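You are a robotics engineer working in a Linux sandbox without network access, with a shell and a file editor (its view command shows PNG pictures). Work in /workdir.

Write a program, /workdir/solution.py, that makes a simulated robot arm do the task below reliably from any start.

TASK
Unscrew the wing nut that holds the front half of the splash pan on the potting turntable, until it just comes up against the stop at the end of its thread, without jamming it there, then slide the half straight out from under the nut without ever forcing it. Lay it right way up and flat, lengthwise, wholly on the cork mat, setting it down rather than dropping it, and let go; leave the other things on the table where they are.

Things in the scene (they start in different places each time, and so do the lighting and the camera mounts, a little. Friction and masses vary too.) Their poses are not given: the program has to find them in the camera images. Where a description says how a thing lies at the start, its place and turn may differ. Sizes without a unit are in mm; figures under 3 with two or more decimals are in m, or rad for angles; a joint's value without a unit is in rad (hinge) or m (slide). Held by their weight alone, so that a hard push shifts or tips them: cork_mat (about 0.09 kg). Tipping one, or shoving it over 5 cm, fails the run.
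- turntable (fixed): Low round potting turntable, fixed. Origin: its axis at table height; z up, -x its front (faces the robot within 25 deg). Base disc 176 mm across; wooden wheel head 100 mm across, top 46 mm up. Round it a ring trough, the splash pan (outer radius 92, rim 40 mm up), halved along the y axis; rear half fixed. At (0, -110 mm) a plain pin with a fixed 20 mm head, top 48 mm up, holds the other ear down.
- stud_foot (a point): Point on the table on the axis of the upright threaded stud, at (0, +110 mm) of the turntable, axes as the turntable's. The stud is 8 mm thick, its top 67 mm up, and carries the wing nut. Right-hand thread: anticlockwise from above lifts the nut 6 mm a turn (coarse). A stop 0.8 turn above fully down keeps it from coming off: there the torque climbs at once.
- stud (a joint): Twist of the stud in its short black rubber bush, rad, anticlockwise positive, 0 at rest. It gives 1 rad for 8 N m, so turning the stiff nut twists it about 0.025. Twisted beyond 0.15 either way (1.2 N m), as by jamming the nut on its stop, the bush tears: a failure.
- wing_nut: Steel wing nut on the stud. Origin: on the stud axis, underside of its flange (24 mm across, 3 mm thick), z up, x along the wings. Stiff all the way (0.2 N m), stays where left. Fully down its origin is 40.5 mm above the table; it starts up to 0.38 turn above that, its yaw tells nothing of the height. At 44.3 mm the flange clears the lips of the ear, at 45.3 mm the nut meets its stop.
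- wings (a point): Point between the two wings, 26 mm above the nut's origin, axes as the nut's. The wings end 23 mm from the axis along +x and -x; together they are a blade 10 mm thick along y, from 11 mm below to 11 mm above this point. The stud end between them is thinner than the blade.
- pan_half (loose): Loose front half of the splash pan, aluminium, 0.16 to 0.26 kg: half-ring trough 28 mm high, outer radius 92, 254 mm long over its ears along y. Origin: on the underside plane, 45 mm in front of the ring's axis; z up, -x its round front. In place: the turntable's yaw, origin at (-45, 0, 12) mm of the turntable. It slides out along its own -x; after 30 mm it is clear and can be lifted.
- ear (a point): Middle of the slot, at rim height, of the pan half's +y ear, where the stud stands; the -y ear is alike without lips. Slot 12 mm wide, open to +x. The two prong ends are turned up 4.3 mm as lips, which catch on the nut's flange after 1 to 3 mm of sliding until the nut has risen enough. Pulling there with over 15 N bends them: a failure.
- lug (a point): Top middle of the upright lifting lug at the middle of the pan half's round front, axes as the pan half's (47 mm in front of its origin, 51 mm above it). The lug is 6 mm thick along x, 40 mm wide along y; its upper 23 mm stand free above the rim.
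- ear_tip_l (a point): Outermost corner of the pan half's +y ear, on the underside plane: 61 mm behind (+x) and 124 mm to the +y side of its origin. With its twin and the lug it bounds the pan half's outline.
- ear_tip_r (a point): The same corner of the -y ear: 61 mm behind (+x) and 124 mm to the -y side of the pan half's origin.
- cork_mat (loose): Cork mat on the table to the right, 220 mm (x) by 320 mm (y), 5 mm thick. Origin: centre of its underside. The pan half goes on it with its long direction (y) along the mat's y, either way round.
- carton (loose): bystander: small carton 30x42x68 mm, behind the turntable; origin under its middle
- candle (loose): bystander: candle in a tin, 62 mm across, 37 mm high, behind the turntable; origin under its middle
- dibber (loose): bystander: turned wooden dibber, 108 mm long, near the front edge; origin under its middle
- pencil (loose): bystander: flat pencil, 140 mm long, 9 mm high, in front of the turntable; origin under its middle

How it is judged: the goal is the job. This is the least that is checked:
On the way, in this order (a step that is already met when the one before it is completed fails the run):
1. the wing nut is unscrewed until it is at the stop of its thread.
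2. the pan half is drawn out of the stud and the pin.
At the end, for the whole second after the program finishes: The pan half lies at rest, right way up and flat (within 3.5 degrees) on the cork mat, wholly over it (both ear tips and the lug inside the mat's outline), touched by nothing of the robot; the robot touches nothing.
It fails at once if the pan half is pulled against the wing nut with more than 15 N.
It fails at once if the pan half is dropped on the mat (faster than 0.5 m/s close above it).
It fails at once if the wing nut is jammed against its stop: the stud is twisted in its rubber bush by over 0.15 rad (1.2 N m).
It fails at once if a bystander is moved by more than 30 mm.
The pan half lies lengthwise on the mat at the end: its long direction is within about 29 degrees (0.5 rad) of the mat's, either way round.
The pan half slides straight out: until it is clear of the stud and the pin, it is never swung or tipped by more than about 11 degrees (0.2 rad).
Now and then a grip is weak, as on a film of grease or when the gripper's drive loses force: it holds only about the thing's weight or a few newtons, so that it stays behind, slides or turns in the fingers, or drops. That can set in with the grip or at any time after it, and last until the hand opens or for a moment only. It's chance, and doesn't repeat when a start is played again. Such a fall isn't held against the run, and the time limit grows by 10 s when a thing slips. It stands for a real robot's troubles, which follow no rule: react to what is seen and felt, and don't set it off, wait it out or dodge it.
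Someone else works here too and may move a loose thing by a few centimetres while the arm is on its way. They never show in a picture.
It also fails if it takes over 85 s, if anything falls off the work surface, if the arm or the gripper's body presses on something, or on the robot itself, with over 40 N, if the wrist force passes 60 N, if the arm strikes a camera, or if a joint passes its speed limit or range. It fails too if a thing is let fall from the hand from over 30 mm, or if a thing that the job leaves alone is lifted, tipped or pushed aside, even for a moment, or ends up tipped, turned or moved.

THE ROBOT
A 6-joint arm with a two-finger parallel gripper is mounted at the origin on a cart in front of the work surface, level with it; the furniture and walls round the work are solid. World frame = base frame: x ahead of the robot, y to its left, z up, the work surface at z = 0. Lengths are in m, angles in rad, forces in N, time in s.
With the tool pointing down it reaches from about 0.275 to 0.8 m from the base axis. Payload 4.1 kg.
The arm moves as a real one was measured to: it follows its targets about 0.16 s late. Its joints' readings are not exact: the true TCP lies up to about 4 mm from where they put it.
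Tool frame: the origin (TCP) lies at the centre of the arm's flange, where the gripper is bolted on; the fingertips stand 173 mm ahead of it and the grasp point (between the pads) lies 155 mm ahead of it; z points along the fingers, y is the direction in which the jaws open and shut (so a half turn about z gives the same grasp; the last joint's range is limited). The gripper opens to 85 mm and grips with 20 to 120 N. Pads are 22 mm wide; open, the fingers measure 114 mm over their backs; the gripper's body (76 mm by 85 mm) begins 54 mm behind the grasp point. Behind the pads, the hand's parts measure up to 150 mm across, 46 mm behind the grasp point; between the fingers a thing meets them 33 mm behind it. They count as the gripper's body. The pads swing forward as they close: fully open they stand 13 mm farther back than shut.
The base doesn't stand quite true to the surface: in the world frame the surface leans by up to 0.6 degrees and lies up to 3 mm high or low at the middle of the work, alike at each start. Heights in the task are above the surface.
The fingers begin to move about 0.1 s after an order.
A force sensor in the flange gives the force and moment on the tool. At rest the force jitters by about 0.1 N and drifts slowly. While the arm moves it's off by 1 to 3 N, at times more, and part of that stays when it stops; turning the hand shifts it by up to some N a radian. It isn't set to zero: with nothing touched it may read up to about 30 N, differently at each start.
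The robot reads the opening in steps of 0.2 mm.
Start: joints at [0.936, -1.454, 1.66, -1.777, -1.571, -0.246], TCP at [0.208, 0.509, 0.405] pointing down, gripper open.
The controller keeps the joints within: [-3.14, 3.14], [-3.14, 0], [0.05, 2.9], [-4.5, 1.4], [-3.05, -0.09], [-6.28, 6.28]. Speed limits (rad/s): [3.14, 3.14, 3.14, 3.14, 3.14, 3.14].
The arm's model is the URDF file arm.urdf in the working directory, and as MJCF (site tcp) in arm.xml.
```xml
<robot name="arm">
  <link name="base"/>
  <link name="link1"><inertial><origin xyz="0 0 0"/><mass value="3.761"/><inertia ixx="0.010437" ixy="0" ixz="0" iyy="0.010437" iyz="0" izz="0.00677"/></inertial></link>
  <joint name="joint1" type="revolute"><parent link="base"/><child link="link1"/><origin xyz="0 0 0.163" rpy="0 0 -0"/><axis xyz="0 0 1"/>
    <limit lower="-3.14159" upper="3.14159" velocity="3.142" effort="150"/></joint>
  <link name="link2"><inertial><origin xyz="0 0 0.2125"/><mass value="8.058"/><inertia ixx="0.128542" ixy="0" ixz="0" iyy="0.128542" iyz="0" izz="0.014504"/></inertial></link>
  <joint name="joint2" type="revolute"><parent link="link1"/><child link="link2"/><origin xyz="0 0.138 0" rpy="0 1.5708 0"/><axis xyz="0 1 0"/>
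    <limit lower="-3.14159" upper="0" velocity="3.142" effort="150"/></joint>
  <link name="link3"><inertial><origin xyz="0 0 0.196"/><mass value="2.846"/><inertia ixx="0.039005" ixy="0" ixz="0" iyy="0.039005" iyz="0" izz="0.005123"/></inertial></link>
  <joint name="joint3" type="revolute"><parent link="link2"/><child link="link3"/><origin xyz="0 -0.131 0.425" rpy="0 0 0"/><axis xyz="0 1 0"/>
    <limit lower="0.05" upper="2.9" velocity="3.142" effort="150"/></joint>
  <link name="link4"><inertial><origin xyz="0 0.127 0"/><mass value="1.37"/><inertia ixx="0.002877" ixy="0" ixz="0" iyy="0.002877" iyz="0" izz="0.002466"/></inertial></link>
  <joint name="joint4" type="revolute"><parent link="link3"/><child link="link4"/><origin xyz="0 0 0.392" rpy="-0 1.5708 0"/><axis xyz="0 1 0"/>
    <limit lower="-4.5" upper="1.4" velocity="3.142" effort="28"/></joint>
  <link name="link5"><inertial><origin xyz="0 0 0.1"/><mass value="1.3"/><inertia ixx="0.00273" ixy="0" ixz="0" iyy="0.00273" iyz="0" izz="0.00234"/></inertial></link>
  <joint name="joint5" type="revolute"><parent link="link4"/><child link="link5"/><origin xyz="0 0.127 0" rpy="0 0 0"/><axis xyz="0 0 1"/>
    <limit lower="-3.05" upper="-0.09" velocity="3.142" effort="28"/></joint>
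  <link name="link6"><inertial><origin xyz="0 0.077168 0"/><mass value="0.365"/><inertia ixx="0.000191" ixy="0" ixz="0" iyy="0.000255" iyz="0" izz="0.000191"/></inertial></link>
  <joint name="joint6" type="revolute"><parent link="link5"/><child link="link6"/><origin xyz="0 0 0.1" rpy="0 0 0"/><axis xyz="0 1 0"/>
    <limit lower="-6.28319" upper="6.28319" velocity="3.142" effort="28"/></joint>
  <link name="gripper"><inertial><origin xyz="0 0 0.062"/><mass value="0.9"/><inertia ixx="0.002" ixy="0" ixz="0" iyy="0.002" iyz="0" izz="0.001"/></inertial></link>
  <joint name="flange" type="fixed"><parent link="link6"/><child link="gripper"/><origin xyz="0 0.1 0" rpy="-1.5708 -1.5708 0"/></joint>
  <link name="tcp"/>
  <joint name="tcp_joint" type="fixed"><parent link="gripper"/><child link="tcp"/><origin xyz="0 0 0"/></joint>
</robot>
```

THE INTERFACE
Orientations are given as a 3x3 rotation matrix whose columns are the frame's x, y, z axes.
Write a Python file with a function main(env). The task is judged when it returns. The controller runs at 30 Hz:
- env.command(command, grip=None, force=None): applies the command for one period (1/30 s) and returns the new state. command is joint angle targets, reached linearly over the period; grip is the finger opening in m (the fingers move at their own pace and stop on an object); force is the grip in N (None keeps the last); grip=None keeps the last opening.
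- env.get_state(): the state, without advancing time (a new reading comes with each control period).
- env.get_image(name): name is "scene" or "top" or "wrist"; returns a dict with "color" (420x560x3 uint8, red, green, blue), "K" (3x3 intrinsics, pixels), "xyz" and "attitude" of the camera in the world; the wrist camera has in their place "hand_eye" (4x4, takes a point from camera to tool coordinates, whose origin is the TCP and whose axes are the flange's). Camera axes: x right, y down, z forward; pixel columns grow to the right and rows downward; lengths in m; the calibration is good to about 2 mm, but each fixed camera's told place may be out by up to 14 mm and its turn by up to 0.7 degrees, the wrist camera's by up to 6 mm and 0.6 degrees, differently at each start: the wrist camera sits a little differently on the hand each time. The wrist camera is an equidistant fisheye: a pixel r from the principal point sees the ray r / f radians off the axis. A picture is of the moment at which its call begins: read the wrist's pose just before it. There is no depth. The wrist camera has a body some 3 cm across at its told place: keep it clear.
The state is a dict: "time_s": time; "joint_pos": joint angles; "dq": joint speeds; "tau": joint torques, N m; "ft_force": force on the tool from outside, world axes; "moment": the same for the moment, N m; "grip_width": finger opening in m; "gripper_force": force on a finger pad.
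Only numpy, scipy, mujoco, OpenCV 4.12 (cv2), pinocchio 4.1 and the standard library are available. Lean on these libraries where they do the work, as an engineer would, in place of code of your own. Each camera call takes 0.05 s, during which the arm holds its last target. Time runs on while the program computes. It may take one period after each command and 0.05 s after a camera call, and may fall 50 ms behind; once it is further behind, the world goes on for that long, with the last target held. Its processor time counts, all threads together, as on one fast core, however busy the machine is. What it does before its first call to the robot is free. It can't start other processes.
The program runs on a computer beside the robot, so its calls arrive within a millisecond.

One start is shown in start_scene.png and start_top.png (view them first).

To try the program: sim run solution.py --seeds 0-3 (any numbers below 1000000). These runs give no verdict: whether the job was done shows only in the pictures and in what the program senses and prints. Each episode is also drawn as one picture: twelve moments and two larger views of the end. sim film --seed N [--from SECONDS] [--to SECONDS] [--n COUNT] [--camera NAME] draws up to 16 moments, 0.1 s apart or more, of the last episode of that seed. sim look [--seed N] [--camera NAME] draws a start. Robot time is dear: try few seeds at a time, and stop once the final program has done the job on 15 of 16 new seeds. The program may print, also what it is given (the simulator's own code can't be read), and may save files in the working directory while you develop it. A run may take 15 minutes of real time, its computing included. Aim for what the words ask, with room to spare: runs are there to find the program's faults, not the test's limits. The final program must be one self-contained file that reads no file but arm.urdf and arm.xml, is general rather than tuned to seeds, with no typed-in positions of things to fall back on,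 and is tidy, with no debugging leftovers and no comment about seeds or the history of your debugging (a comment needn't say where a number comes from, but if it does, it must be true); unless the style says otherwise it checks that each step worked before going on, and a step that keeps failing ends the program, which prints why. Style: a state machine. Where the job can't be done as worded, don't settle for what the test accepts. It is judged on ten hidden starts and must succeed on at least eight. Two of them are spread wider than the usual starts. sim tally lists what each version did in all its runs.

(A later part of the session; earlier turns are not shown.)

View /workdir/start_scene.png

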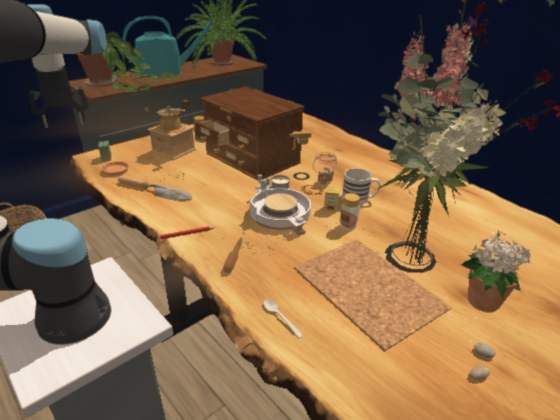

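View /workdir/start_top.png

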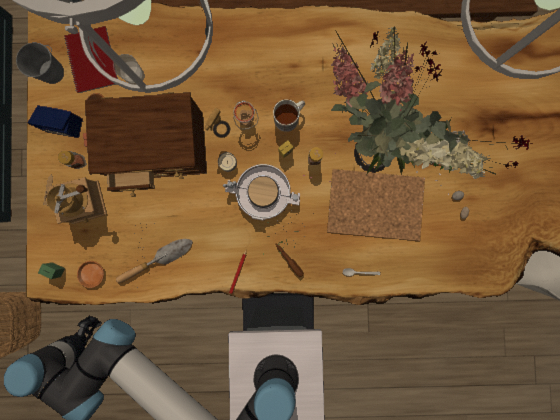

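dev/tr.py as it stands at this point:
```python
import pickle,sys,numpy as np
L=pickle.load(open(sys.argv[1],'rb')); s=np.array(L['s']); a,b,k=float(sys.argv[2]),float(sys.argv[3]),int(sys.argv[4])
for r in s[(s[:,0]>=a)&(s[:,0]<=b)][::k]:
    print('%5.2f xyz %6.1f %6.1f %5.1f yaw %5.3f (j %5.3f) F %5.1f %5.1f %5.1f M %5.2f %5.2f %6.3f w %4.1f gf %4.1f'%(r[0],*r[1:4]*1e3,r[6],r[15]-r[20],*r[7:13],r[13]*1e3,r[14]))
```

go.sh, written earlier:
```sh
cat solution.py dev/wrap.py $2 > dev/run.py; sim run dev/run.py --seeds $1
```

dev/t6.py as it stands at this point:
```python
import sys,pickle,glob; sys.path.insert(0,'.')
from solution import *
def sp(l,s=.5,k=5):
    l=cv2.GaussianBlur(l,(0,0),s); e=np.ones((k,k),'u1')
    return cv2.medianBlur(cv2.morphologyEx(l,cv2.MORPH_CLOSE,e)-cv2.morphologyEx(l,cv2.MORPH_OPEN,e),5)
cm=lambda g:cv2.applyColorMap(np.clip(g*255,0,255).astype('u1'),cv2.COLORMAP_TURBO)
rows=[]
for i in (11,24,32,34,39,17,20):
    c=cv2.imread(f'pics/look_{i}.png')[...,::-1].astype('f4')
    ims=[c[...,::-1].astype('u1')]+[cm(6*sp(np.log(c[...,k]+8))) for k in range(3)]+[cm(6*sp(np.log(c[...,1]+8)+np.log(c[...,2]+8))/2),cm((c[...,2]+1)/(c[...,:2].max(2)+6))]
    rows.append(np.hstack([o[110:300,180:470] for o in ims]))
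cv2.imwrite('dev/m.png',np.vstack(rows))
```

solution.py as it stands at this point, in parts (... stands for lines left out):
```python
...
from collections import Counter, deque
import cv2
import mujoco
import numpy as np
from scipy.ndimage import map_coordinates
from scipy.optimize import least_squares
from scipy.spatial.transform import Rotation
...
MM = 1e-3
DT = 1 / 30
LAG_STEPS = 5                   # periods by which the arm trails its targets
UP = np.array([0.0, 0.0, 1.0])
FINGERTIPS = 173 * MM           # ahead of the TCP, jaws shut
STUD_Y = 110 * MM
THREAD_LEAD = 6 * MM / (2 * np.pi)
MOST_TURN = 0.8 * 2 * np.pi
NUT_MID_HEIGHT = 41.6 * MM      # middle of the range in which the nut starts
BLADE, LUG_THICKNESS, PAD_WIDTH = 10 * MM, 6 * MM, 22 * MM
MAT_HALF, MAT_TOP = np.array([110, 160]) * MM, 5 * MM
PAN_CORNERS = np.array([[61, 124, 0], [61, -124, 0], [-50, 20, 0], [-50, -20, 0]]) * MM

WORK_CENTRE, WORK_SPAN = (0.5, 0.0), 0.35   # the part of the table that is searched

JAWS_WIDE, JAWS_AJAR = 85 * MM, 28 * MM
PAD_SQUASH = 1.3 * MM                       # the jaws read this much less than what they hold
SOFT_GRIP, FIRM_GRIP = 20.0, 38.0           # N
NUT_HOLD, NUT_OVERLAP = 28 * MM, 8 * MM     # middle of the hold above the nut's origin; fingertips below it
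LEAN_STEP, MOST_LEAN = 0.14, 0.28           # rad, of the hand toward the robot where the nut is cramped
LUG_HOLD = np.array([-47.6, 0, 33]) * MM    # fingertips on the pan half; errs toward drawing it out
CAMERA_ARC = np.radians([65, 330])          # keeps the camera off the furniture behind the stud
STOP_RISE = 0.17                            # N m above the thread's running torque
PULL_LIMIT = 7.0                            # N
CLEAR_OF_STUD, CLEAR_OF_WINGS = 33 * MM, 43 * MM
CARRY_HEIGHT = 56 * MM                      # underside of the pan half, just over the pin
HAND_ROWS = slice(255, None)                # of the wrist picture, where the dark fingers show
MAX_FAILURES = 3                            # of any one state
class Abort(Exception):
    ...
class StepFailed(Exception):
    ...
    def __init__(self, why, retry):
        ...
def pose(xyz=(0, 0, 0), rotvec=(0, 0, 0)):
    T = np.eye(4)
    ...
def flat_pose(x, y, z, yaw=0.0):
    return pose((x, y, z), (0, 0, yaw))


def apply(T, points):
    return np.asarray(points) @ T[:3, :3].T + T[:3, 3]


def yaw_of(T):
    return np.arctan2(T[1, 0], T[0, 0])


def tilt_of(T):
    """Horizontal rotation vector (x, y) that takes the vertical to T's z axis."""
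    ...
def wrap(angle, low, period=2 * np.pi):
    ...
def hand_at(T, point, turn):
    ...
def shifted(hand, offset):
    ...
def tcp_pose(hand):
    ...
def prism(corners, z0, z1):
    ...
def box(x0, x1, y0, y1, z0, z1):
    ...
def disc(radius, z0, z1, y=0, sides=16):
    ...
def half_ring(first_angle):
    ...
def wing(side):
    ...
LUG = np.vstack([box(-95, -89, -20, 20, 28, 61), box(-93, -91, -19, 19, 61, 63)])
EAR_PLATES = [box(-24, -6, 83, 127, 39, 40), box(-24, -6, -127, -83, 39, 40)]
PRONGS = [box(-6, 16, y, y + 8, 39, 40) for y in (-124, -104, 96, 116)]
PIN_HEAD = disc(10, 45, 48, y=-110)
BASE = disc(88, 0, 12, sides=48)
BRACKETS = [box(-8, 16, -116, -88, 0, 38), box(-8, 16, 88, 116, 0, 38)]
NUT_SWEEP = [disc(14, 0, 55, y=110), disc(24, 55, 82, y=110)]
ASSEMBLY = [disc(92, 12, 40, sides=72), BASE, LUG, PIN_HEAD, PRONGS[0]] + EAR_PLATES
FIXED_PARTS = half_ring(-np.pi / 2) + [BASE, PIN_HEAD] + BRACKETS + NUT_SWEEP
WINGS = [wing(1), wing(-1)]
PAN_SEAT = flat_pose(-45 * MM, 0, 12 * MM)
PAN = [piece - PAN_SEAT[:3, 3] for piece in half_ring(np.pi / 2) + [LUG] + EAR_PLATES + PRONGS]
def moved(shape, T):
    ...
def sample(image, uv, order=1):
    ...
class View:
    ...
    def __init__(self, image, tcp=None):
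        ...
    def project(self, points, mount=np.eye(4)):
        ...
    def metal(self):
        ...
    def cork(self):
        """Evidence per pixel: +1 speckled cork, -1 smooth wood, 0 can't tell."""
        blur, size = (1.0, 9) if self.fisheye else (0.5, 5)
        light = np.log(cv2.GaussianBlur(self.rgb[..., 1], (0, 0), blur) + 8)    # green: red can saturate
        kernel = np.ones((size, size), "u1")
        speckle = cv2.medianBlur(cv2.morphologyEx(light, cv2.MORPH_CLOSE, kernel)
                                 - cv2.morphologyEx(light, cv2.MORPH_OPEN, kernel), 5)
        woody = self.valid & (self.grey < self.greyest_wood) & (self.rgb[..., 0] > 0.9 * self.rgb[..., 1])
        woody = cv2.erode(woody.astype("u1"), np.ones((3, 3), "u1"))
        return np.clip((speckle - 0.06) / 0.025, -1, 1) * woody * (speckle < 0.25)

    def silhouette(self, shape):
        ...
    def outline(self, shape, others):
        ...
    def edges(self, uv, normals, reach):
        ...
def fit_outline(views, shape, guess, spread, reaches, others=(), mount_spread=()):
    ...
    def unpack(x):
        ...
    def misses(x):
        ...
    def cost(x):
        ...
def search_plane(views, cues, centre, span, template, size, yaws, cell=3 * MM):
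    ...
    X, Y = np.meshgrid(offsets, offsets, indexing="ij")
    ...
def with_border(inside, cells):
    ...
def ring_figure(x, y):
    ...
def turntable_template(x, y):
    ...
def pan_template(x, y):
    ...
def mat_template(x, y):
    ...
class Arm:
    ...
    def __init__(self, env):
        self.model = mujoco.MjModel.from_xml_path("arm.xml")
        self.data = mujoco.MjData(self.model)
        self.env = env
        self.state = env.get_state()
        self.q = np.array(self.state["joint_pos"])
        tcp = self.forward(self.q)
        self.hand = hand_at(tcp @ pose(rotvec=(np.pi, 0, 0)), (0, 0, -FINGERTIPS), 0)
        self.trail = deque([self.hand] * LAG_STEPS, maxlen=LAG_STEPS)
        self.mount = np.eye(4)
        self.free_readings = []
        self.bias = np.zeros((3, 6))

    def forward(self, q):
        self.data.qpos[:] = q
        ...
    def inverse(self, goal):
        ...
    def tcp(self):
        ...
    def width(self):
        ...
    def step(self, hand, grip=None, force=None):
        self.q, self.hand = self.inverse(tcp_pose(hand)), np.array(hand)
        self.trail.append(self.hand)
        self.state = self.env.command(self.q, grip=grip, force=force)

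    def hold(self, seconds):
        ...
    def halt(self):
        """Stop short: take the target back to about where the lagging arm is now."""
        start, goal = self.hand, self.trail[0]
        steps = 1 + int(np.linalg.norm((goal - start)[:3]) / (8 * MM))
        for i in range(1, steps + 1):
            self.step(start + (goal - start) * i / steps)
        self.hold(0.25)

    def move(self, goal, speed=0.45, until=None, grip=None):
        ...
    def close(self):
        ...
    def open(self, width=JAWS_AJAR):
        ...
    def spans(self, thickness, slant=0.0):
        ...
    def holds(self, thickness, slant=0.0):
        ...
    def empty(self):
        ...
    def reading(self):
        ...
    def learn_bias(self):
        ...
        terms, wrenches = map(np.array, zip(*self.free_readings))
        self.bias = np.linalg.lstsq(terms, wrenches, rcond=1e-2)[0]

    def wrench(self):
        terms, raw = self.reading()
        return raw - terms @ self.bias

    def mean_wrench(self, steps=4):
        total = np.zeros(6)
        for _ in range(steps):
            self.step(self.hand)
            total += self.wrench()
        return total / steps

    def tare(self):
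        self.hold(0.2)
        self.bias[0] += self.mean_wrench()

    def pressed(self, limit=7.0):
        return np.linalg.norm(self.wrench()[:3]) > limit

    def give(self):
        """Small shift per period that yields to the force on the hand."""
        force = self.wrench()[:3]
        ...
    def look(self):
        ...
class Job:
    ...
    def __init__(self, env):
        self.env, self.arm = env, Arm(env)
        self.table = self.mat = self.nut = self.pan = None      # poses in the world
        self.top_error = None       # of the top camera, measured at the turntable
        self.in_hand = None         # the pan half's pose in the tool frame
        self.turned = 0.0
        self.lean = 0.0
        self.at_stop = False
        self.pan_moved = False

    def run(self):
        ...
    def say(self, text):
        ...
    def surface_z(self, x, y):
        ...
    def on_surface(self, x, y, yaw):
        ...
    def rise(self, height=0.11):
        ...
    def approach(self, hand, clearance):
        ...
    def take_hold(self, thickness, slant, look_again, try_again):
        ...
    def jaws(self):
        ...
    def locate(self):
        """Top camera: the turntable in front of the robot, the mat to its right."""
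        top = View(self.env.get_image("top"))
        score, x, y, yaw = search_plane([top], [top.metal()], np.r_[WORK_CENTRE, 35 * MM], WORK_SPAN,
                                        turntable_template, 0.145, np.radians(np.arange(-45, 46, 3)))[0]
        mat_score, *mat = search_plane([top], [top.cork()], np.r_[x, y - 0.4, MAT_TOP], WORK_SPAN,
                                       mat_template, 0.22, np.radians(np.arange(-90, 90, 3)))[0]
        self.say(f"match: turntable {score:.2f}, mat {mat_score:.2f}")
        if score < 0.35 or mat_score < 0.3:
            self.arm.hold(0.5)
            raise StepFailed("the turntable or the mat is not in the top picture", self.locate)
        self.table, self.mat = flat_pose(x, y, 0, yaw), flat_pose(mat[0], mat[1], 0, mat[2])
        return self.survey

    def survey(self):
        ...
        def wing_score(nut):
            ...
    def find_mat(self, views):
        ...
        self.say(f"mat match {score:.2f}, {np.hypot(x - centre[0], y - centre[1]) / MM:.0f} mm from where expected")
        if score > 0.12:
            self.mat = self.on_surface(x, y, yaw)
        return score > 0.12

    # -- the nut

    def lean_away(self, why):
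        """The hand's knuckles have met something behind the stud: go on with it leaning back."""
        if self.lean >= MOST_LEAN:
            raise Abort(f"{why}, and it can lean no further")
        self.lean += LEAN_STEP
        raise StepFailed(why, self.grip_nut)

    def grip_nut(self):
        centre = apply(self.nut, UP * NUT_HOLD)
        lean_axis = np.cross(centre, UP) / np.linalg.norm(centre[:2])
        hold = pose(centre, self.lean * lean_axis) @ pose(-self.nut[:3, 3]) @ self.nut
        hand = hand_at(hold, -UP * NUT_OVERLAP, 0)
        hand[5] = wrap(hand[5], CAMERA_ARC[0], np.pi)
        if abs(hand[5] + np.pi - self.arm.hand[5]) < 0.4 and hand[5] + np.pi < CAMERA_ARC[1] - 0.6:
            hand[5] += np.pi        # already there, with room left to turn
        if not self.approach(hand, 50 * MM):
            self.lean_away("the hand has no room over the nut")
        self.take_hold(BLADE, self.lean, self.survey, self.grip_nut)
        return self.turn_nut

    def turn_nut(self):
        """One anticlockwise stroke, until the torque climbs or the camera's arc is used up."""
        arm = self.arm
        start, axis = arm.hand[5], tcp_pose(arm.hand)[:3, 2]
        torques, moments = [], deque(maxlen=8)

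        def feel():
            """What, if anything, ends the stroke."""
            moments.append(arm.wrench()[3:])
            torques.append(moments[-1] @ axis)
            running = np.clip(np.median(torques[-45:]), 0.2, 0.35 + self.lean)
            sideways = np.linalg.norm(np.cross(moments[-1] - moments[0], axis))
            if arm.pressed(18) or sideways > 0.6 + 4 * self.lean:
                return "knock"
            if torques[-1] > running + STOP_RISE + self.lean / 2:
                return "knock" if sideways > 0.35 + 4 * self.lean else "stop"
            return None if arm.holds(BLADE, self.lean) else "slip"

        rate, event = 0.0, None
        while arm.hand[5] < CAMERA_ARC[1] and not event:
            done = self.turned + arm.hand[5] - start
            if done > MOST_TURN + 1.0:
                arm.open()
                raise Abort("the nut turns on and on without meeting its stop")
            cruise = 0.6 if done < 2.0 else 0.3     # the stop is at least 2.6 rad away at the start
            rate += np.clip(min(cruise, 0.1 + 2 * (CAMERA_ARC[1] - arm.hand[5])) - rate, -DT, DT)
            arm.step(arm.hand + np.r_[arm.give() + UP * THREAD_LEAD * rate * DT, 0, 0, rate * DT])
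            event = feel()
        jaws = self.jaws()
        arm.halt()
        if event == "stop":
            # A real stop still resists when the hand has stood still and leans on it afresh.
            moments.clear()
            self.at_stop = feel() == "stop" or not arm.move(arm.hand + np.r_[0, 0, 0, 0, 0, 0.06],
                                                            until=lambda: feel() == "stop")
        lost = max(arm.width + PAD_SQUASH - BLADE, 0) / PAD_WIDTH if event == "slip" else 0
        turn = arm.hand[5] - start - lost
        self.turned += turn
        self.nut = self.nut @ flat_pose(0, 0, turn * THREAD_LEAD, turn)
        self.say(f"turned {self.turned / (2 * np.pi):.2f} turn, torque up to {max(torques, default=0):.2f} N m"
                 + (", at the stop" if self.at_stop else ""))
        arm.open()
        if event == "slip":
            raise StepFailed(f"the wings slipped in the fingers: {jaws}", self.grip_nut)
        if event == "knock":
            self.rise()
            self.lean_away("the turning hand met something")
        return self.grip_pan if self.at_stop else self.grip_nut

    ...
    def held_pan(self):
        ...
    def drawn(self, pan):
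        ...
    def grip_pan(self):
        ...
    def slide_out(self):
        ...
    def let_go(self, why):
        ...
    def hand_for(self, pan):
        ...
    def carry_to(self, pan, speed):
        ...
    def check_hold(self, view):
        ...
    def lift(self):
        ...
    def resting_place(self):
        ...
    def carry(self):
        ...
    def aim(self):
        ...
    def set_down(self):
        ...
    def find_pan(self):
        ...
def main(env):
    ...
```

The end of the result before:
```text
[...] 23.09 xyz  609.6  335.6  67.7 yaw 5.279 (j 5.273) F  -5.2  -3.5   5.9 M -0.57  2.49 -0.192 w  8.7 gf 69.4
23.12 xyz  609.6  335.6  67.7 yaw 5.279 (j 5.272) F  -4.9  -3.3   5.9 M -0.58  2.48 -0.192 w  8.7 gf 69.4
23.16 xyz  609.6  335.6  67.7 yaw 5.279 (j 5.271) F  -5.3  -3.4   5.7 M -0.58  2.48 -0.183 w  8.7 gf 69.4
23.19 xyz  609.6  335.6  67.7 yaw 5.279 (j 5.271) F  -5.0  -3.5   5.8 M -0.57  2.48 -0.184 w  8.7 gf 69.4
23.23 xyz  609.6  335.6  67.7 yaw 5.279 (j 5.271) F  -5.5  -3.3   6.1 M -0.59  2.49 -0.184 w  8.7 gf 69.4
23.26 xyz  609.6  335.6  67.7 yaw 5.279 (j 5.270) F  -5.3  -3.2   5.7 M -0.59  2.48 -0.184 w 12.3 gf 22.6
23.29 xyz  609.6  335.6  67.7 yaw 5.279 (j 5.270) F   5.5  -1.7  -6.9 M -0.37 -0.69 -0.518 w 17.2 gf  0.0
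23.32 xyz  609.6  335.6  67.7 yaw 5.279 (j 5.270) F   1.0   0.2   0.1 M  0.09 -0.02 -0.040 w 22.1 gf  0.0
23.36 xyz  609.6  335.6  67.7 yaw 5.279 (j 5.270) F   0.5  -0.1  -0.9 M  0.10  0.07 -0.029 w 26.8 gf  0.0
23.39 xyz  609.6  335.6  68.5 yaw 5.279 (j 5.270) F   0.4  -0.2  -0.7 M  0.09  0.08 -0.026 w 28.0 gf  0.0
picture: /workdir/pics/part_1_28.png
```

```bash
cd /workdir; ls pics | grep -c look; for s in $(seq 44 163); do sim look --seed $s --camera top >/dev/null; done
cat > dev/t7.py <<'E'
import sys,pickle,glob; sys.path.insert(0,'.')
from solution import *
base=pickle.load(open('dev/d_550_141.pkl','rb'))['top']
ref=cv2.imread('pics/look_28.png',0); tpl=ref[120:200,70:200]; R=[]
for i in list(range(7,19))+list(range(20,164)):
    im=dict(base,color=cv2.imread(f'pics/look_{i}.png')[...,::-1].copy()); top=View(im)
    sc,x,y,yaw=search_plane([top],[top.metal()],np.r_[WORK_CENTRE,35*MM],WORK_SPAN,turntable_template,.145,np.radians(np.arange(-45,46,3)))[0]
    ms,mx,my,myaw=search_plane([top],[top.cork()],np.r_[x,y-.4,MAT_TOP],WORK_SPAN,mat_template,.22,np.radians(np.arange(-90,90,3)))[0]
    m=cv2.matchTemplate(cv2.imread(f'pics/look_{i}.png',0)[90:230,40:230],tpl,cv2.TM_CCOEFF_NORMED); r,c=np.unravel_index(m.argmax(),m.shape)
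    R.append([i,sc,ms,x-.11*np.sin(yaw)+(r-30)*.0033,y+.11*np.cos(yaw)+(c-30)*.0033,yaw,mx,my,myaw])
R=np.array(R); R[:,3:5]+=np.array([.6105,.334])-R[R[:,0]==28][0,3:5]
d1=np.hypot(np.maximum(.65-R[:,3],0),np.maximum(.37-R[:,4],0)); d2=np.hypot(np.maximum(.695-R[:,3],0),np.maximum(.235-R[:,4],0))
R=np.c_[R,d1,d2]; np.set_printoptions(precision=3,suppress=True,linewidth=150)
print(R.min(0),R.max(0),sep='\n'); print(R[np.argsort(np.minimum(d1,d2))[:12]]); print(R[np.argsort(R[:,2])[:4]]); print(R[np.argsort(-R[:,6])[:3]])
E
python3 dev/t7.py
```

```text
43
[ 7.     0.673  0.329  0.454  0.047 -0.419  0.407 -0.424 -0.209  0.053  0.047]
[163.      0.825   0.825   0.67    0.337   0.367   0.551  -0.223   0.157   0.343   0.246]
[[150.      0.702   0.672   0.648   0.233  -0.157   0.479  -0.352   0.      0.137   0.047]
 [ 93.      0.737   0.66    0.647   0.22   -0.052   0.416  -0.394  -0.105   0.15    0.05 ]
 [ 28.      0.706   0.768   0.611   0.334  -0.367   0.5    -0.328  -0.105   0.053   0.084]
 [119.      0.774   0.632   0.639   0.245  -0.262   0.512  -0.31   -0.105   0.125   0.056]
 [151.      0.8     0.636   0.644   0.201   0.105   0.494  -0.394   0.052   0.169   0.061]
 [ 33.      0.708   0.645   0.629   0.265  -0.209   0.461  -0.424   0.105   0.107   0.066]
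 [ 40.      0.746   0.773   0.63    0.223  -0.419   0.455  -0.301  -0.105   0.149   0.067]
 [128.      0.772   0.817   0.627   0.225  -0.052   0.524  -0.325   0.157   0.146   0.069]
 [147.      0.707   0.824   0.663   0.173   0.052   0.476  -0.331  -0.105   0.197   0.069]
 [141.      0.797   0.704   0.66    0.17   -0.262   0.479  -0.31   -0.105   0.2     0.074]
 [ 45.      0.803   0.768   0.648   0.173   0.209   0.497  -0.385   0.105   0.197   0.078]
 [112.      0.729   0.813   0.638   0.181  -0.419   0.482  -0.319  -0.105   0.19    0.079]]
[[71.     0.753  0.329  0.596  0.24   0.052  0.515 -0.232 -0.052  0.141  0.099]
 [83.     0.706  0.422  0.616  0.194 -0.157  0.509 -0.352  0.     0.18   0.089]
 [80.     0.757  0.449  0.525  0.096  0.052  0.515 -0.376  0.     0.302  0.22 ]
 [96.     0.774  0.465  0.532  0.32  -0.052  0.515 -0.274 -0.052  0.128  0.163]]
[[ 13.      0.703   0.76    0.668   0.146  -0.209   0.551  -0.304   0.157   0.224   0.093]
 [120.      0.749   0.742   0.583   0.221   0.105   0.551  -0.286   0.      0.163   0.113]
 [ 39.      0.75    0.686   0.569   0.272  -0.157   0.548  -0.34    0.      0.127   0.126]]
```

```bash
cd /workdir; python3 - <<'E'
import pickle,numpy as np
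s=np.array(pickle.load(open('dev/log_569_231.pkl','rb'))['s']); s=s[(s[:,0]>17.3)&(s[:,0]<22.8)]
u=np.array([.877,.48])*np.sin(.28); c=u[0]*s[:,8]-u[1]*s[:,7]
print(np.polyfit(c,s[:,12],1))
for L in (.165,.2,.23,.265,.3): t=-(s[:,12]-L*c); print(L,t.mean().round(3),t.std().round(3),t.min().round(2),t.max().round(2),np.diff(t).std().round(3))
E
sed -i 's/for i in (11,24,32,34,39,17,20)/for i in (71,83,80,96)/' dev/t6.py; python3 dev/t6.py
```

View /workdir/dev/m.png

```text
[ 0.24418318 -0.21830257]
0.165 0.142 0.068 -0.01 0.26 0.028
0.2 0.176 0.054 0.05 0.29 0.032
0.23 0.205 0.047 0.09 0.31 0.035
0.265 0.238 0.048 0.12 0.37 0.04
0.3 0.272 0.058 0.15 0.45 0.045
```

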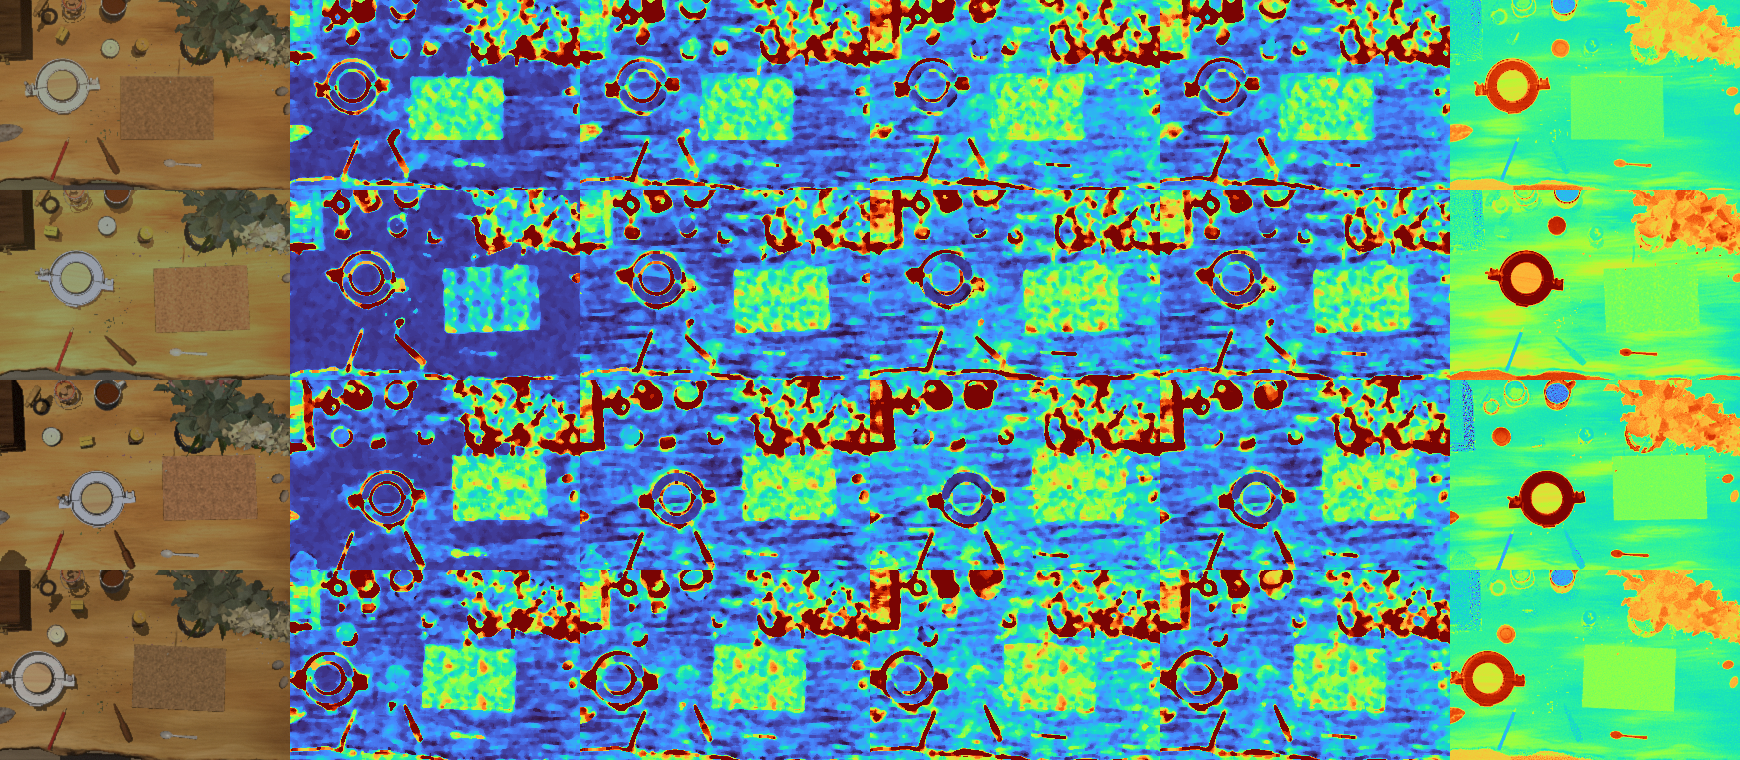

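```bash
cd /workdir; python3 - <<'E'
s=open('solution.py').read()
def rep(a,b):
    global s
    assert s.count(a)==1,a
    s=s.replace(a,b)
def between(a,b,new):
    global s
    i=s.index(a); j=s.index(b,i); s=s[:i]+new+s[j:]
rep("(speckle - 0.06) / 0.025","(speckle - 0.053) / 0.02")
rep("mat_score < 0.3:","mat_score < 0.22:")
rep("np.radians([65, 330])","np.radians([80, 310])")
rep("LEAN_STEP, MOST_LEAN = 0.14, 0.28           # rad, of the hand toward the robot where the nut is cramped\n",
"LEAN_STEP, MOST_LEAN = 0.15, 0.4            # rad, of the hand away from whatever cramps the nut\nSENSOR_LEVER = 0.22                         # measured lever of a side force on the fingers\n")
rep("        self.lean = 0.0\n","        self.lean = np.zeros(3)     # of the hand at the nut: direction times angle\n")
rep("""        self.bias = np.zeros((3, 6))
""","""        self.bias = np.zeros((3, 6))
        self.felt = deque([np.zeros(6)], maxlen=8)      # the latest wrenches
        self.jolt = np.zeros(3)                         # the change of force at the last halt
""")
rep("""grip=grip, force=force)
""","""grip=grip, force=force)
        self.felt.append(self.wrench())
""")
rep("""        start, goal = self.hand, self.trail[0]
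""","""        start, goal, before = self.hand, self.trail[0], self.felt[0]
""")
rep("""            self.step(start + (goal - start) * i / steps)
""","""            self.step(start + (goal - start) * i / steps)
        self.jolt = (self.felt[-1] - before)[:3]
""")
between("    def mean_wrench","    def pressed",'''    def tare(self):
        self.hold(0.33)
        self.bias[0] += np.mean(list(self.felt)[-4:], axis=0)

''')
between("    def lean_away","        hand = hand_at(hold",'''    def lean_away(self, why):
        """The hand's knuckles have met furniture: go on with the hand leaning away from it."""
        away = unit(unit(self.arm.jolt[:2]) - 0.6 * unit(self.nut[:2, 3]))
        self.lean[:2] += LEAN_STEP * away
        if np.linalg.norm(self.lean) > MOST_LEAN + LEAN_STEP / 2:
            raise Abort(f"{why}, and it can lean no further")
        self.lean *= min(1, MOST_LEAN / np.linalg.norm(self.lean))
        self.say(f"{why}; leaning {np.degrees(self.lean[:2]).round()} deg")
        return self.grip_nut

    def grip_nut(self):
        hold = pose(apply(self.nut, UP * NUT_HOLD), np.cross(UP, self.lean)) @ pose(-self.nut[:3, 3]) @ self.nut
''')
rep('''self.say(f"{why}; leaning {np.degrees(self.lean[:2]).round()} deg")
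        return self.grip_nut''','''raise StepFailed(f"{why}; leaning {np.degrees(self.lean[:2]).round()} deg in x, y", self.grip_nut)''')
rep("self.take_hold(BLADE, self.lean,","self.take_hold(BLADE, np.linalg.norm(self.lean),")
between("        start, axis = arm.hand[5]","        rate, event",'''        start, slant, torques = arm.hand[5], np.linalg.norm(self.lean), []

        def feel():
            """What, if anything, ends the stroke."""
            force, moment = np.split(arm.felt[-1], 2)
            torques.append(-(moment + np.cross(SENSOR_LEVER * self.lean, force))[2])    # about the stud
            running = np.clip(np.median(torques[-45:]), 0.2, 0.35)
            sideways = np.linalg.norm((arm.felt[-1] - arm.felt[0])[3:5]) - 4 * slant
            if arm.pressed(18) or sideways > 0.6:
                return "knock"
            if torques[-1] > running + STOP_RISE + slant / 3:
                return "knock" if sideways > 0.35 else "stop"
            return None if arm.holds(BLADE, slant) else "slip"

''')
rep("            moments.clear()\n","")
rep('''def yaw_of(T):''','''def unit(vector):
    return vector / np.linalg.norm(vector)


def yaw_of(T):''')
open('solution.py','w').write(s)
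E
bash dev/go.sh 28,150,119
```

```text
seed 28: ran (52.9 s, 0.7 s of it while the program computed)
  peaks (forces smoothed over 0.04 s; joint_speed as a share of its limit): {'wrist_N': 18.48, 'joint_speed': 0.69}
  printed:
      0.0 s  locate
      0.0 s  match: turntable 0.70, mat 0.82
      0.0 s  survey
      6.0 s  outline matched: turntable 96%, wings 86%
      6.0 s  grip_nut
     10.2 s  grip_nut failed: the hand has no room over the nut; leaning [-4. -7.] deg in x, y
     10.2 s  grip_nut
     13.6 s  turn_nut
     16.3 s  turned 0.20 turn, torque up to 0.36 N m
     16.9 s  turn_nut failed: the turning hand met something; leaning [ 4. -8.] deg in x, y
     16.9 s  grip_nut
     20.4 s  turn_nut
     25.2 s  turned 0.46 turn, torque up to 0.23 N m
     25.5 s  grip_nut
     30.8 s  turn_nut
     31.6 s  turned 0.47 turn, torque up to 0.71 N m, at the stop
     31.8 s  grip_pan
     35.7 s  slide_out
     40.6 s  slid out, peak pull 1.7 N
     40.6 s  lift
     41.5 s  in hand: matched 61%, off by 1.2 mm and 0.4 deg
     41.9 s  carry
     45.0 s  aim
     45.3 s  in hand: matched 91%, off by 1.0 mm and 0.7 deg
     45.3 s  mat match 0.28, 4 mm from where expected
     45.3 s  set_down
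     46.3 s  in hand: matched 91%, off by 1.1 mm and 0.8 deg
     46.3 s  mat match 0.36, 3 mm from where expected
     48.5 s  touched down +4.6 mm from the expected height
     48.8 s  find_pan
     51.3 s  pan half matched 89%, leaning 0.9 deg
     51.3 s  mat match 0.65, 3 mm from where expected
     51.3 s  34 mm inside the mat's edge, turned 2 deg
     51.3 s  done: the pan half lies on the mat
    dev/log_569_231.pkl tilt [2.2 0. ] z -0.1
seed 150: stopped at 10.26 s: the arm or the gripper's body pressed on something with over 40 N (gripper body on seed_chest_c19) (10.26 s, 0.38 s of it while the program computed)
  peaks (forces smoothed over 0.04 s; joint_speed as a share of its limit): {'wrist_N': 41.43, 'joint_speed': 0.72}
  printed:
      0.0 s  locate
      0.0 s  match: turntable 0.69, mat 0.77
      0.0 s  survey
      6.4 s  outline matched: turntable 97%, wings 75%
      6.4 s  grip_nut
     10.1 s  grip_nut failed: the hand has no room over the nut; leaning [ 8. -3.] deg in x, y
     10.1 s  grip_nut
    dev/log_634_109.pkl tilt [1.6 0.3] z -0.3
seed 119: stopped at 7.39 s: the arm or the gripper's body pressed on something with over 40 N (gripper body on seed_chest_c19) (7.39 s, 0.36 s of it while the program computed)
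  peaks (forces smoothed over 0.04 s; joint_speed as a share of its limit): {'wrist_N': 40.21, 'joint_speed': 0.68}
  printed:
      0.0 s  locate
      0.0 s  match: turntable 0.74, mat 0.75
      0.0 s  survey
      6.3 s  outline matched: turntable 96%, wings 88%
      6.3 s  grip_nut
    dev/log_606_132.pkl tilt [ 1.8 -0.1] z 2.1
seed 28 drawn, picture: /workdir/pics/film_20_28.png
seed 119 drawn, picture: /workdir/pics/film_20_119.png
seed 150 drawn, picture: /workdir/pics/film_20_150.png
3 run
```

```bash
cd /workdir; python3 dev/tr.py dev/log_569_231.pkl 15.7 16.4 1;echo; python3 dev/tr.py dev/log_569_231.pkl 30.3 31.8 2; echo; python3 dev/tr.py dev/log_634_109.pkl 8.8 10.4 2; echo; python3 dev/tr.py dev/log_606_132.pkl 6.8 7.5 1
```

View /workdir/pics/film_20_119.png

```text
15.72 xyz  610.7  334.8  64.5 yaw 3.659 (j 3.561) F  -1.5  -0.3   0.3 M -0.92  1.33 -0.188 w  8.9 gf 44.4
15.75 xyz  610.7  334.8  64.5 yaw 3.679 (j 3.581) F  -1.5  -0.8   0.2 M -0.94  1.37 -0.178 w  8.9 gf 44.1
15.78 xyz  610.7  334.8  64.5 yaw 3.699 (j 3.601) F  -1.2  -0.0   0.3 M -0.90  1.27 -0.196 w  8.9 gf 45.5
15.82 xyz  610.7  334.8  64.6 yaw 3.719 (j 3.621) F  -0.2   0.6  -0.8 M -0.94  1.18 -0.220 w  8.9 gf 45.3
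15.85 xyz  610.7  334.8  64.6 yaw 3.739 (j 3.641) F   0.3   0.6  -0.6 M -0.95  1.25 -0.207 w  8.9 gf 45.4
15.88 xyz  610.7  334.8  64.6 yaw 3.759 (j 3.661) F  -0.0   0.0  -0.3 M -0.97  1.30 -0.201 w  8.9 gf 45.2
15.92 xyz  610.7  334.8  64.6 yaw 3.779 (j 3.681) F   1.0   0.4  -0.4 M -0.88  1.03 -0.226 w  8.9 gf 45.2
15.95 xyz  610.7  334.8  64.6 yaw 3.799 (j 3.701) F  -0.1   0.1  -0.4 M -0.89  1.22 -0.200 w  8.7 gf 46.7
15.98 xyz  610.7  334.8  64.7 yaw 3.819 (j 3.721) F  -0.0  -0.4  -1.1 M -0.92  1.11 -0.199 w  8.7 gf 46.6
16.02 xyz  610.7  334.8  64.7 yaw 3.839 (j 3.741) F  -0.3   0.0  -0.4 M -0.92  1.23 -0.202 w  8.7 gf 40.2
16.05 xyz  610.7  334.8  64.6 yaw 3.759 (j 3.761) F   3.8   2.0  -5.3 M -0.66 -0.25 -0.312 w  8.7 gf 39.8
16.08 xyz  610.7  334.8  64.6 yaw 3.759 (j 3.775) F   3.8   1.8  -3.2 M -0.56 -0.21 -0.281 w  8.7 gf 39.5
16.12 xyz  610.7  334.8  64.6 yaw 3.759 (j 3.776) F   2.9   1.4  -3.6 M -0.66 -0.05 -0.270 w  8.7 gf 39.5
16.15 xyz  610.7  334.8  64.6 yaw 3.759 (j 3.772) F   2.9   1.8  -3.5 M -0.68 -0.08 -0.268 w  8.7 gf 39.4
16.18 xyz  610.7  334.8  64.6 yaw 3.759 (j 3.767) F   2.3   1.5  -3.6 M -0.71 -0.08 -0.247 w  8.7 gf 39.5
16.22 xyz  610.7  334.8  64.6 yaw 3.759 (j 3.763) F   2.9   1.8  -3.6 M -0.73 -0.10 -0.235 w  8.7 gf 39.5
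16.25 xyz  610.7  334.8  64.6 yaw 3.759 (j 3.760) F   2.8   1.7  -3.7 M -0.73 -0.09 -0.201 w  8.7 gf 39.6
16.28 xyz  610.7  334.8  64.6 yaw 3.759 (j 3.758) F   3.0   1.8  -3.6 M -0.73 -0.10 -0.184 w  8.7 gf 39.6
16.32 xyz  610.7  334.8  64.6 yaw 3.759 (j 3.756) F   3.1   2.0  -3.3 M -0.75 -0.10 -0.184 w  8.7 gf 39.6
16.35 xyz  610.7  334.8  64.6 yaw 3.759 (j 3.755) F   3.1   1.5  -3.3 M -0.74 -0.11 -0.166 w  8.7 gf 39.6
16.38 xyz  610.7  334.8  64.6 yaw 3.759 (j 3.754) F   3.3   1.2  -3.9 M -0.75 -0.11 -0.166 w  8.7 gf 39.7

30.32 xyz  610.0  335.1  65.9 yaw 2.257 (j 2.260) F   0.2  -0.3  -0.4 M  0.00  0.00 -0.009 w 14.7 gf  0.0
30.38 xyz  609.9  335.1  65.9 yaw 2.257 (j 2.259) F  -4.8  -4.1   2.8 M -1.01  1.34  0.086 w  9.3 gf 25.0
30.45 xyz  609.9  335.1  65.9 yaw 2.257 (j 2.259) F  -3.2  -2.3   2.6 M -0.65  1.05  0.012 w  9.3 gf 25.0
30.52 xyz  609.9  335.1  66.0 yaw 2.257 (j 2.259) F  -2.6  -2.4   2.5 M -0.62  1.00  0.008 w  9.3 gf 24.9
30.58 xyz  609.9  335.1  66.0 yaw 2.257 (j 2.259) F  -3.4  -2.6   2.8 M -0.70  1.17  0.006 w  8.5 gf 43.0
30.65 xyz  609.9  335.1  66.0 yaw 2.257 (j 2.259) F  -2.8  -2.5   2.9 M -0.65  1.06 -0.008 w  8.5 gf 43.0
30.72 xyz  609.9  335.0  66.0 yaw 2.257 (j 2.259) F  -2.4  -2.7   2.6 M -0.64  1.00 -0.014 w  8.5 gf 43.0
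30.78 xyz  609.9  335.0  66.0 yaw 2.257 (j 2.259) F  -2.5  -2.2   2.6 M -0.63  0.96 -0.028 w  8.5 gf 42.9
30.85 xyz  609.8  335.0  66.0 yaw 2.258 (j 2.259) F  -2.2  -2.1   2.4 M -0.61  0.91 -0.033 w  8.5 gf 42.9
30.92 xyz  609.8  335.0  66.0 yaw 2.264 (j 2.260) F  -2.4  -2.4   2.1 M -0.61  0.87 -0.029 w  8.5 gf 42.9
30.98 xyz  609.8  335.0  66.0 yaw 2.274 (j 2.262) F  -2.2  -2.3   1.6 M -0.60  0.85 -0.052 w  8.5 gf 42.9
31.05 xyz  609.8  335.0  66.1 yaw 2.288 (j 2.267) F  -1.9  -1.9   1.8 M -0.61  0.86 -0.078 w  8.5 gf 42.9
31.12 xyz  609.8  335.0  66.1 yaw 2.307 (j 2.277) F  -2.4  -2.1   2.1 M -0.63  0.88 -0.087 w  8.5 gf 43.0
31.18 xyz  609.8  335.0  66.1 yaw 2.327 (j 2.290) F  -2.5  -1.8   2.2 M -0.66  0.88 -0.081 w  8.5 gf 43.0
31.25 xyz  609.8  335.0  66.1 yaw 2.347 (j 2.307) F  -2.3  -2.5   1.8 M -0.67  0.92 -0.071 w  8.5 gf 43.1
31.32 xyz  609.8  335.0  66.1 yaw 2.317 (j 2.324) F   1.5  -6.0   1.4 M -0.92  0.61 -0.662 w  8.5 gf 42.6
31.38 xyz  609.8  335.0  66.1 yaw 2.317 (j 2.330) F   2.2  -6.6   2.0 M -0.58  0.90 -1.262 w  8.5 gf 42.5
31.45 xyz  609.8  335.0  66.1 yaw 2.317 (j 2.326) F  -2.3  -5.5   1.9 M -0.47  1.29 -0.643 w  8.5 gf 42.8
31.52 xyz  609.8  335.0  66.1 yaw 2.317 (j 2.322) F  -2.9  -4.1   2.4 M -0.63  1.25 -0.421 w  8.5 gf 42.8
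31.58 xyz  609.8  335.0  66.1 yaw 2.317 (j 2.320) F  -0.4  -2.7   1.5 M -0.57  0.88 -0.485 w  8.5 gf 42.9
31.65 xyz  609.8  335.0  66.1 yaw 2.317 (j 2.319) F  -0.5  -3.3   2.1 M -0.60  0.91 -0.464 w  8.5 gf 42.9
31.72 xyz  609.8  335.0  66.1 yaw 2.317 (j 2.319) F  -0.5  -3.8   2.2 M -0.61  0.93 -0.450 w 12.1 gf  0.0
31.78 xyz  609.8  335.0  66.1 yaw 2.317 (j 2.319) F   2.5  -4.3   0.7 M -0.66 -0.44 -0.270 w 21.9 gf  0.0

 8.82 xyz  649.1  217.9 120.0 yaw 2.429 (j 2.534) F  -0.2   0.9  -0.2 M  0.01  0.04 -0.002 w 28.0 gf  0.0
 8.89 xyz  649.5  218.5 120.0 yaw 2.409 (j 2.485) F  -0.5   0.4  -0.3 M  0.03  0.04  0.005 w 28.0 gf  0.0
 8.96 xyz  649.6  218.7 120.0 yaw 2.402 (j 2.449) F  -0.0   1.0  -0.6 M  0.05  0.01  0.003 w 28.0 gf  0.0
 9.03 xyz  649.6  218.7 120.0 yaw 2.402 (j 2.427) F -18.6   1.1   4.9 M  0.33  2.97  0.777 w 28.0 gf  0.0
 9.09 xyz  649.6  218.7 120.0 yaw 2.402 (j 2.415) F -29.1  -0.2   7.4 M  0.20  4.72  1.140 w 28.0 gf  0.0
 9.16 xyz  649.6  218.7 120.0 yaw 2.402 (j 2.410) F -32.1  -0.1   7.7 M  0.20  5.31  1.262 w 28.0 gf  0.0
 9.22 xyz  649.6  218.7 120.0 yaw 2.402 (j 2.407) F -33.6  -0.7   8.2 M  0.19  5.57  1.319 w 28.0 gf  0.0
 9.29 xyz  649.6  218.7 120.0 yaw 2.402 (j 2.406) F -34.3  -0.4   7.9 M  0.18  5.67  1.328 w 28.0 gf  0.0
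 9.36 xyz  649.6  218.7 119.7 yaw 2.402 (j 2.405) F  -0.7   0.1   0.0 M  0.02  0.05  0.017 w 28.0 gf  0.0
 9.43 xyz  649.6  218.7 118.9 yaw 2.402 (j 2.405) F  -1.0  -0.0   0.6 M  0.00  0.12  0.025 w 28.0 gf  0.0
 9.49 xyz  649.6  218.7 120.0 yaw 2.402 (j 2.404) F   5.7  -0.1  -7.4 M -0.37 -0.59 -0.279 w 28.0 gf  0.0
 9.56 xyz  649.6  218.7 120.0 yaw 2.402 (j 2.404) F   7.8   0.1 -11.1 M -0.49 -0.82 -0.367 w 28.0 gf  0.0
 9.62 xyz  649.6  218.7 120.0 yaw 2.402 (j 2.404) F   6.3   1.2  -9.2 M -0.09 -0.63 -0.148 w 28.0 gf  0.0
 9.69 xyz  649.6  218.7 120.0 yaw 2.402 (j 2.405) F   6.6   2.0  -8.8 M  0.01 -0.70 -0.137 w 28.0 gf  0.0
 9.76 xyz  649.6  218.7 120.0 yaw 2.402 (j 2.405) F   6.5   2.0  -8.8 M  0.05 -0.70 -0.120 w 28.0 gf  0.0
 9.82 xyz  649.6  218.7 120.0 yaw 2.402 (j 2.405) F   6.3   2.3  -8.9 M  0.07 -0.70 -0.123 w 28.0 gf  0.0
 9.89 xyz  649.6  218.7 120.0 yaw 2.402 (j 2.405) F   6.5   2.1  -8.3 M  0.07 -0.68 -0.130 w 28.0 gf  0.0
 9.96 xyz  649.6  218.7 120.0 yaw 2.402 (j 2.405) F   6.0   2.4  -8.4 M  0.08 -0.67 -0.154 w 28.0 gf  0.0
10.03 xyz  649.6  218.7 120.0 yaw 2.402 (j 2.405) F   6.2   2.3  -8.6 M  0.08 -0.66 -0.145 w 28.0 gf  0.0
10.09 xyz  649.6  218.7 120.0 yaw 2.402 (j 2.405) F   6.1   2.7  -8.5 M  0.08 -0.65 -0.155 w 28.0 gf  0.0
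10.16 xyz  650.0  218.5 120.0 yaw 2.402 (j 2.405) F   6.2   2.2  -8.2 M  0.06 -0.65 -0.172 w 28.0 gf  0.0
10.22 xyz  651.1  218.1 120.0 yaw 2.402 (j 2.405) F   1.4   1.2  -6.2 M -0.07  0.11 -0.040 w 28.0 gf  0.0

 6.81 xyz  596.7  201.2 120.0 yaw 5.070 (j 5.311) F  -1.5  -0.8   0.2 M -0.05  0.06  0.019 w 58.6 gf  0.0
 6.84 xyz  601.7  205.5 120.0 yaw 4.998 (j 5.264) F  -1.1  -0.3   0.4 M -0.06  0.07  0.011 w 53.7 gf  0.0
 6.88 xyz  606.8  209.9 120.0 yaw 4.926 (j 5.210) F  -1.0  -0.4   0.5 M -0.05  0.06  0.014 w 48.6 gf  0.0
 6.91 xyz  611.9  214.2 120.0 yaw 4.855 (j 5.152) F   0.7  -0.2  -0.3 M -0.05  0.05  0.005 w 43.5 gf  0.0
 6.94 xyz  616.7  218.4 120.0 yaw 4.786 (j 5.089) F  -0.4  -0.4   0.4 M -0.04  0.02  0.028 w 38.2 gf  0.0
 6.97 xyz  621.3  222.4 120.0 yaw 4.721 (j 5.024) F  -0.7  -1.0  -1.0 M -0.03  0.04  0.003 w 33.1 gf  0.0
 7.01 xyz  625.5  226.0 120.0 yaw 4.661 (j 4.958) F  -1.5  -0.5   0.2 M -0.02 -0.01  0.023 w 28.7 gf  0.0
 7.04 xyz  629.3  229.2 120.0 yaw 4.608 (j 4.892) F  -0.6  -1.1  -0.8 M  0.01 -0.01  0.008 w 28.2 gf  0.0
 7.08 xyz  632.5  231.9 120.0 yaw 4.563 (j 4.827) F   0.3   0.5   0.4 M  0.02 -0.02 -0.003 w 28.0 gf  0.0
 7.11 xyz  635.0  234.1 120.0 yaw 4.527 (j 4.765) F  -0.6  -0.1  -0.2 M  0.04 -0.03  0.001 w 28.0 gf  0.0
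 7.14 xyz  636.9  235.7 120.0 yaw 4.500 (j 4.708) F   0.4   0.7  -0.5 M  0.04 -0.05  0.003 w 28.0 gf  0.0
 7.17 xyz  638.0  236.7 120.0 yaw 4.484 (j 4.657) F   0.0  -1.3  -0.0 M  0.06 -0.07 -0.005 w 28.0 gf  0.0
 7.21 xyz  638.4  237.0 120.0 yaw 4.479 (j 4.612) F   0.8  -0.8   0.2 M  0.06 -0.07 -0.010 w 28.0 gf  0.0
 7.24 xyz  638.4  237.0 120.0 yaw 4.479 (j 4.575) F   0.5   0.4   0.5 M  0.06 -0.10  0.007 w 28.0 gf  0.0
 7.28 xyz  638.4  237.0 120.0 yaw 4.479 (j 4.547) F   1.4   0.9  -0.6 M  0.06 -0.05  0.005 w 28.0 gf  0.0
 7.31 xyz  638.4  237.0 120.0 yaw 4.479 (j 4.526) F  -2.2   0.7  -3.8 M  0.06  0.50 -0.004 w 28.0 gf  0.0
 7.34 xyz  638.4  237.0 120.0 yaw 4.479 (j 4.512) F -31.9  -3.9   6.5 M -0.55  5.18 -0.257 w 28.0 gf  0.0
 7.38 xyz  638.4  237.0 120.0 yaw 4.479 (j 4.502) F -38.3  -1.8   4.6 M -0.23  6.51 -0.187 w 28.0 gf  0.0
```

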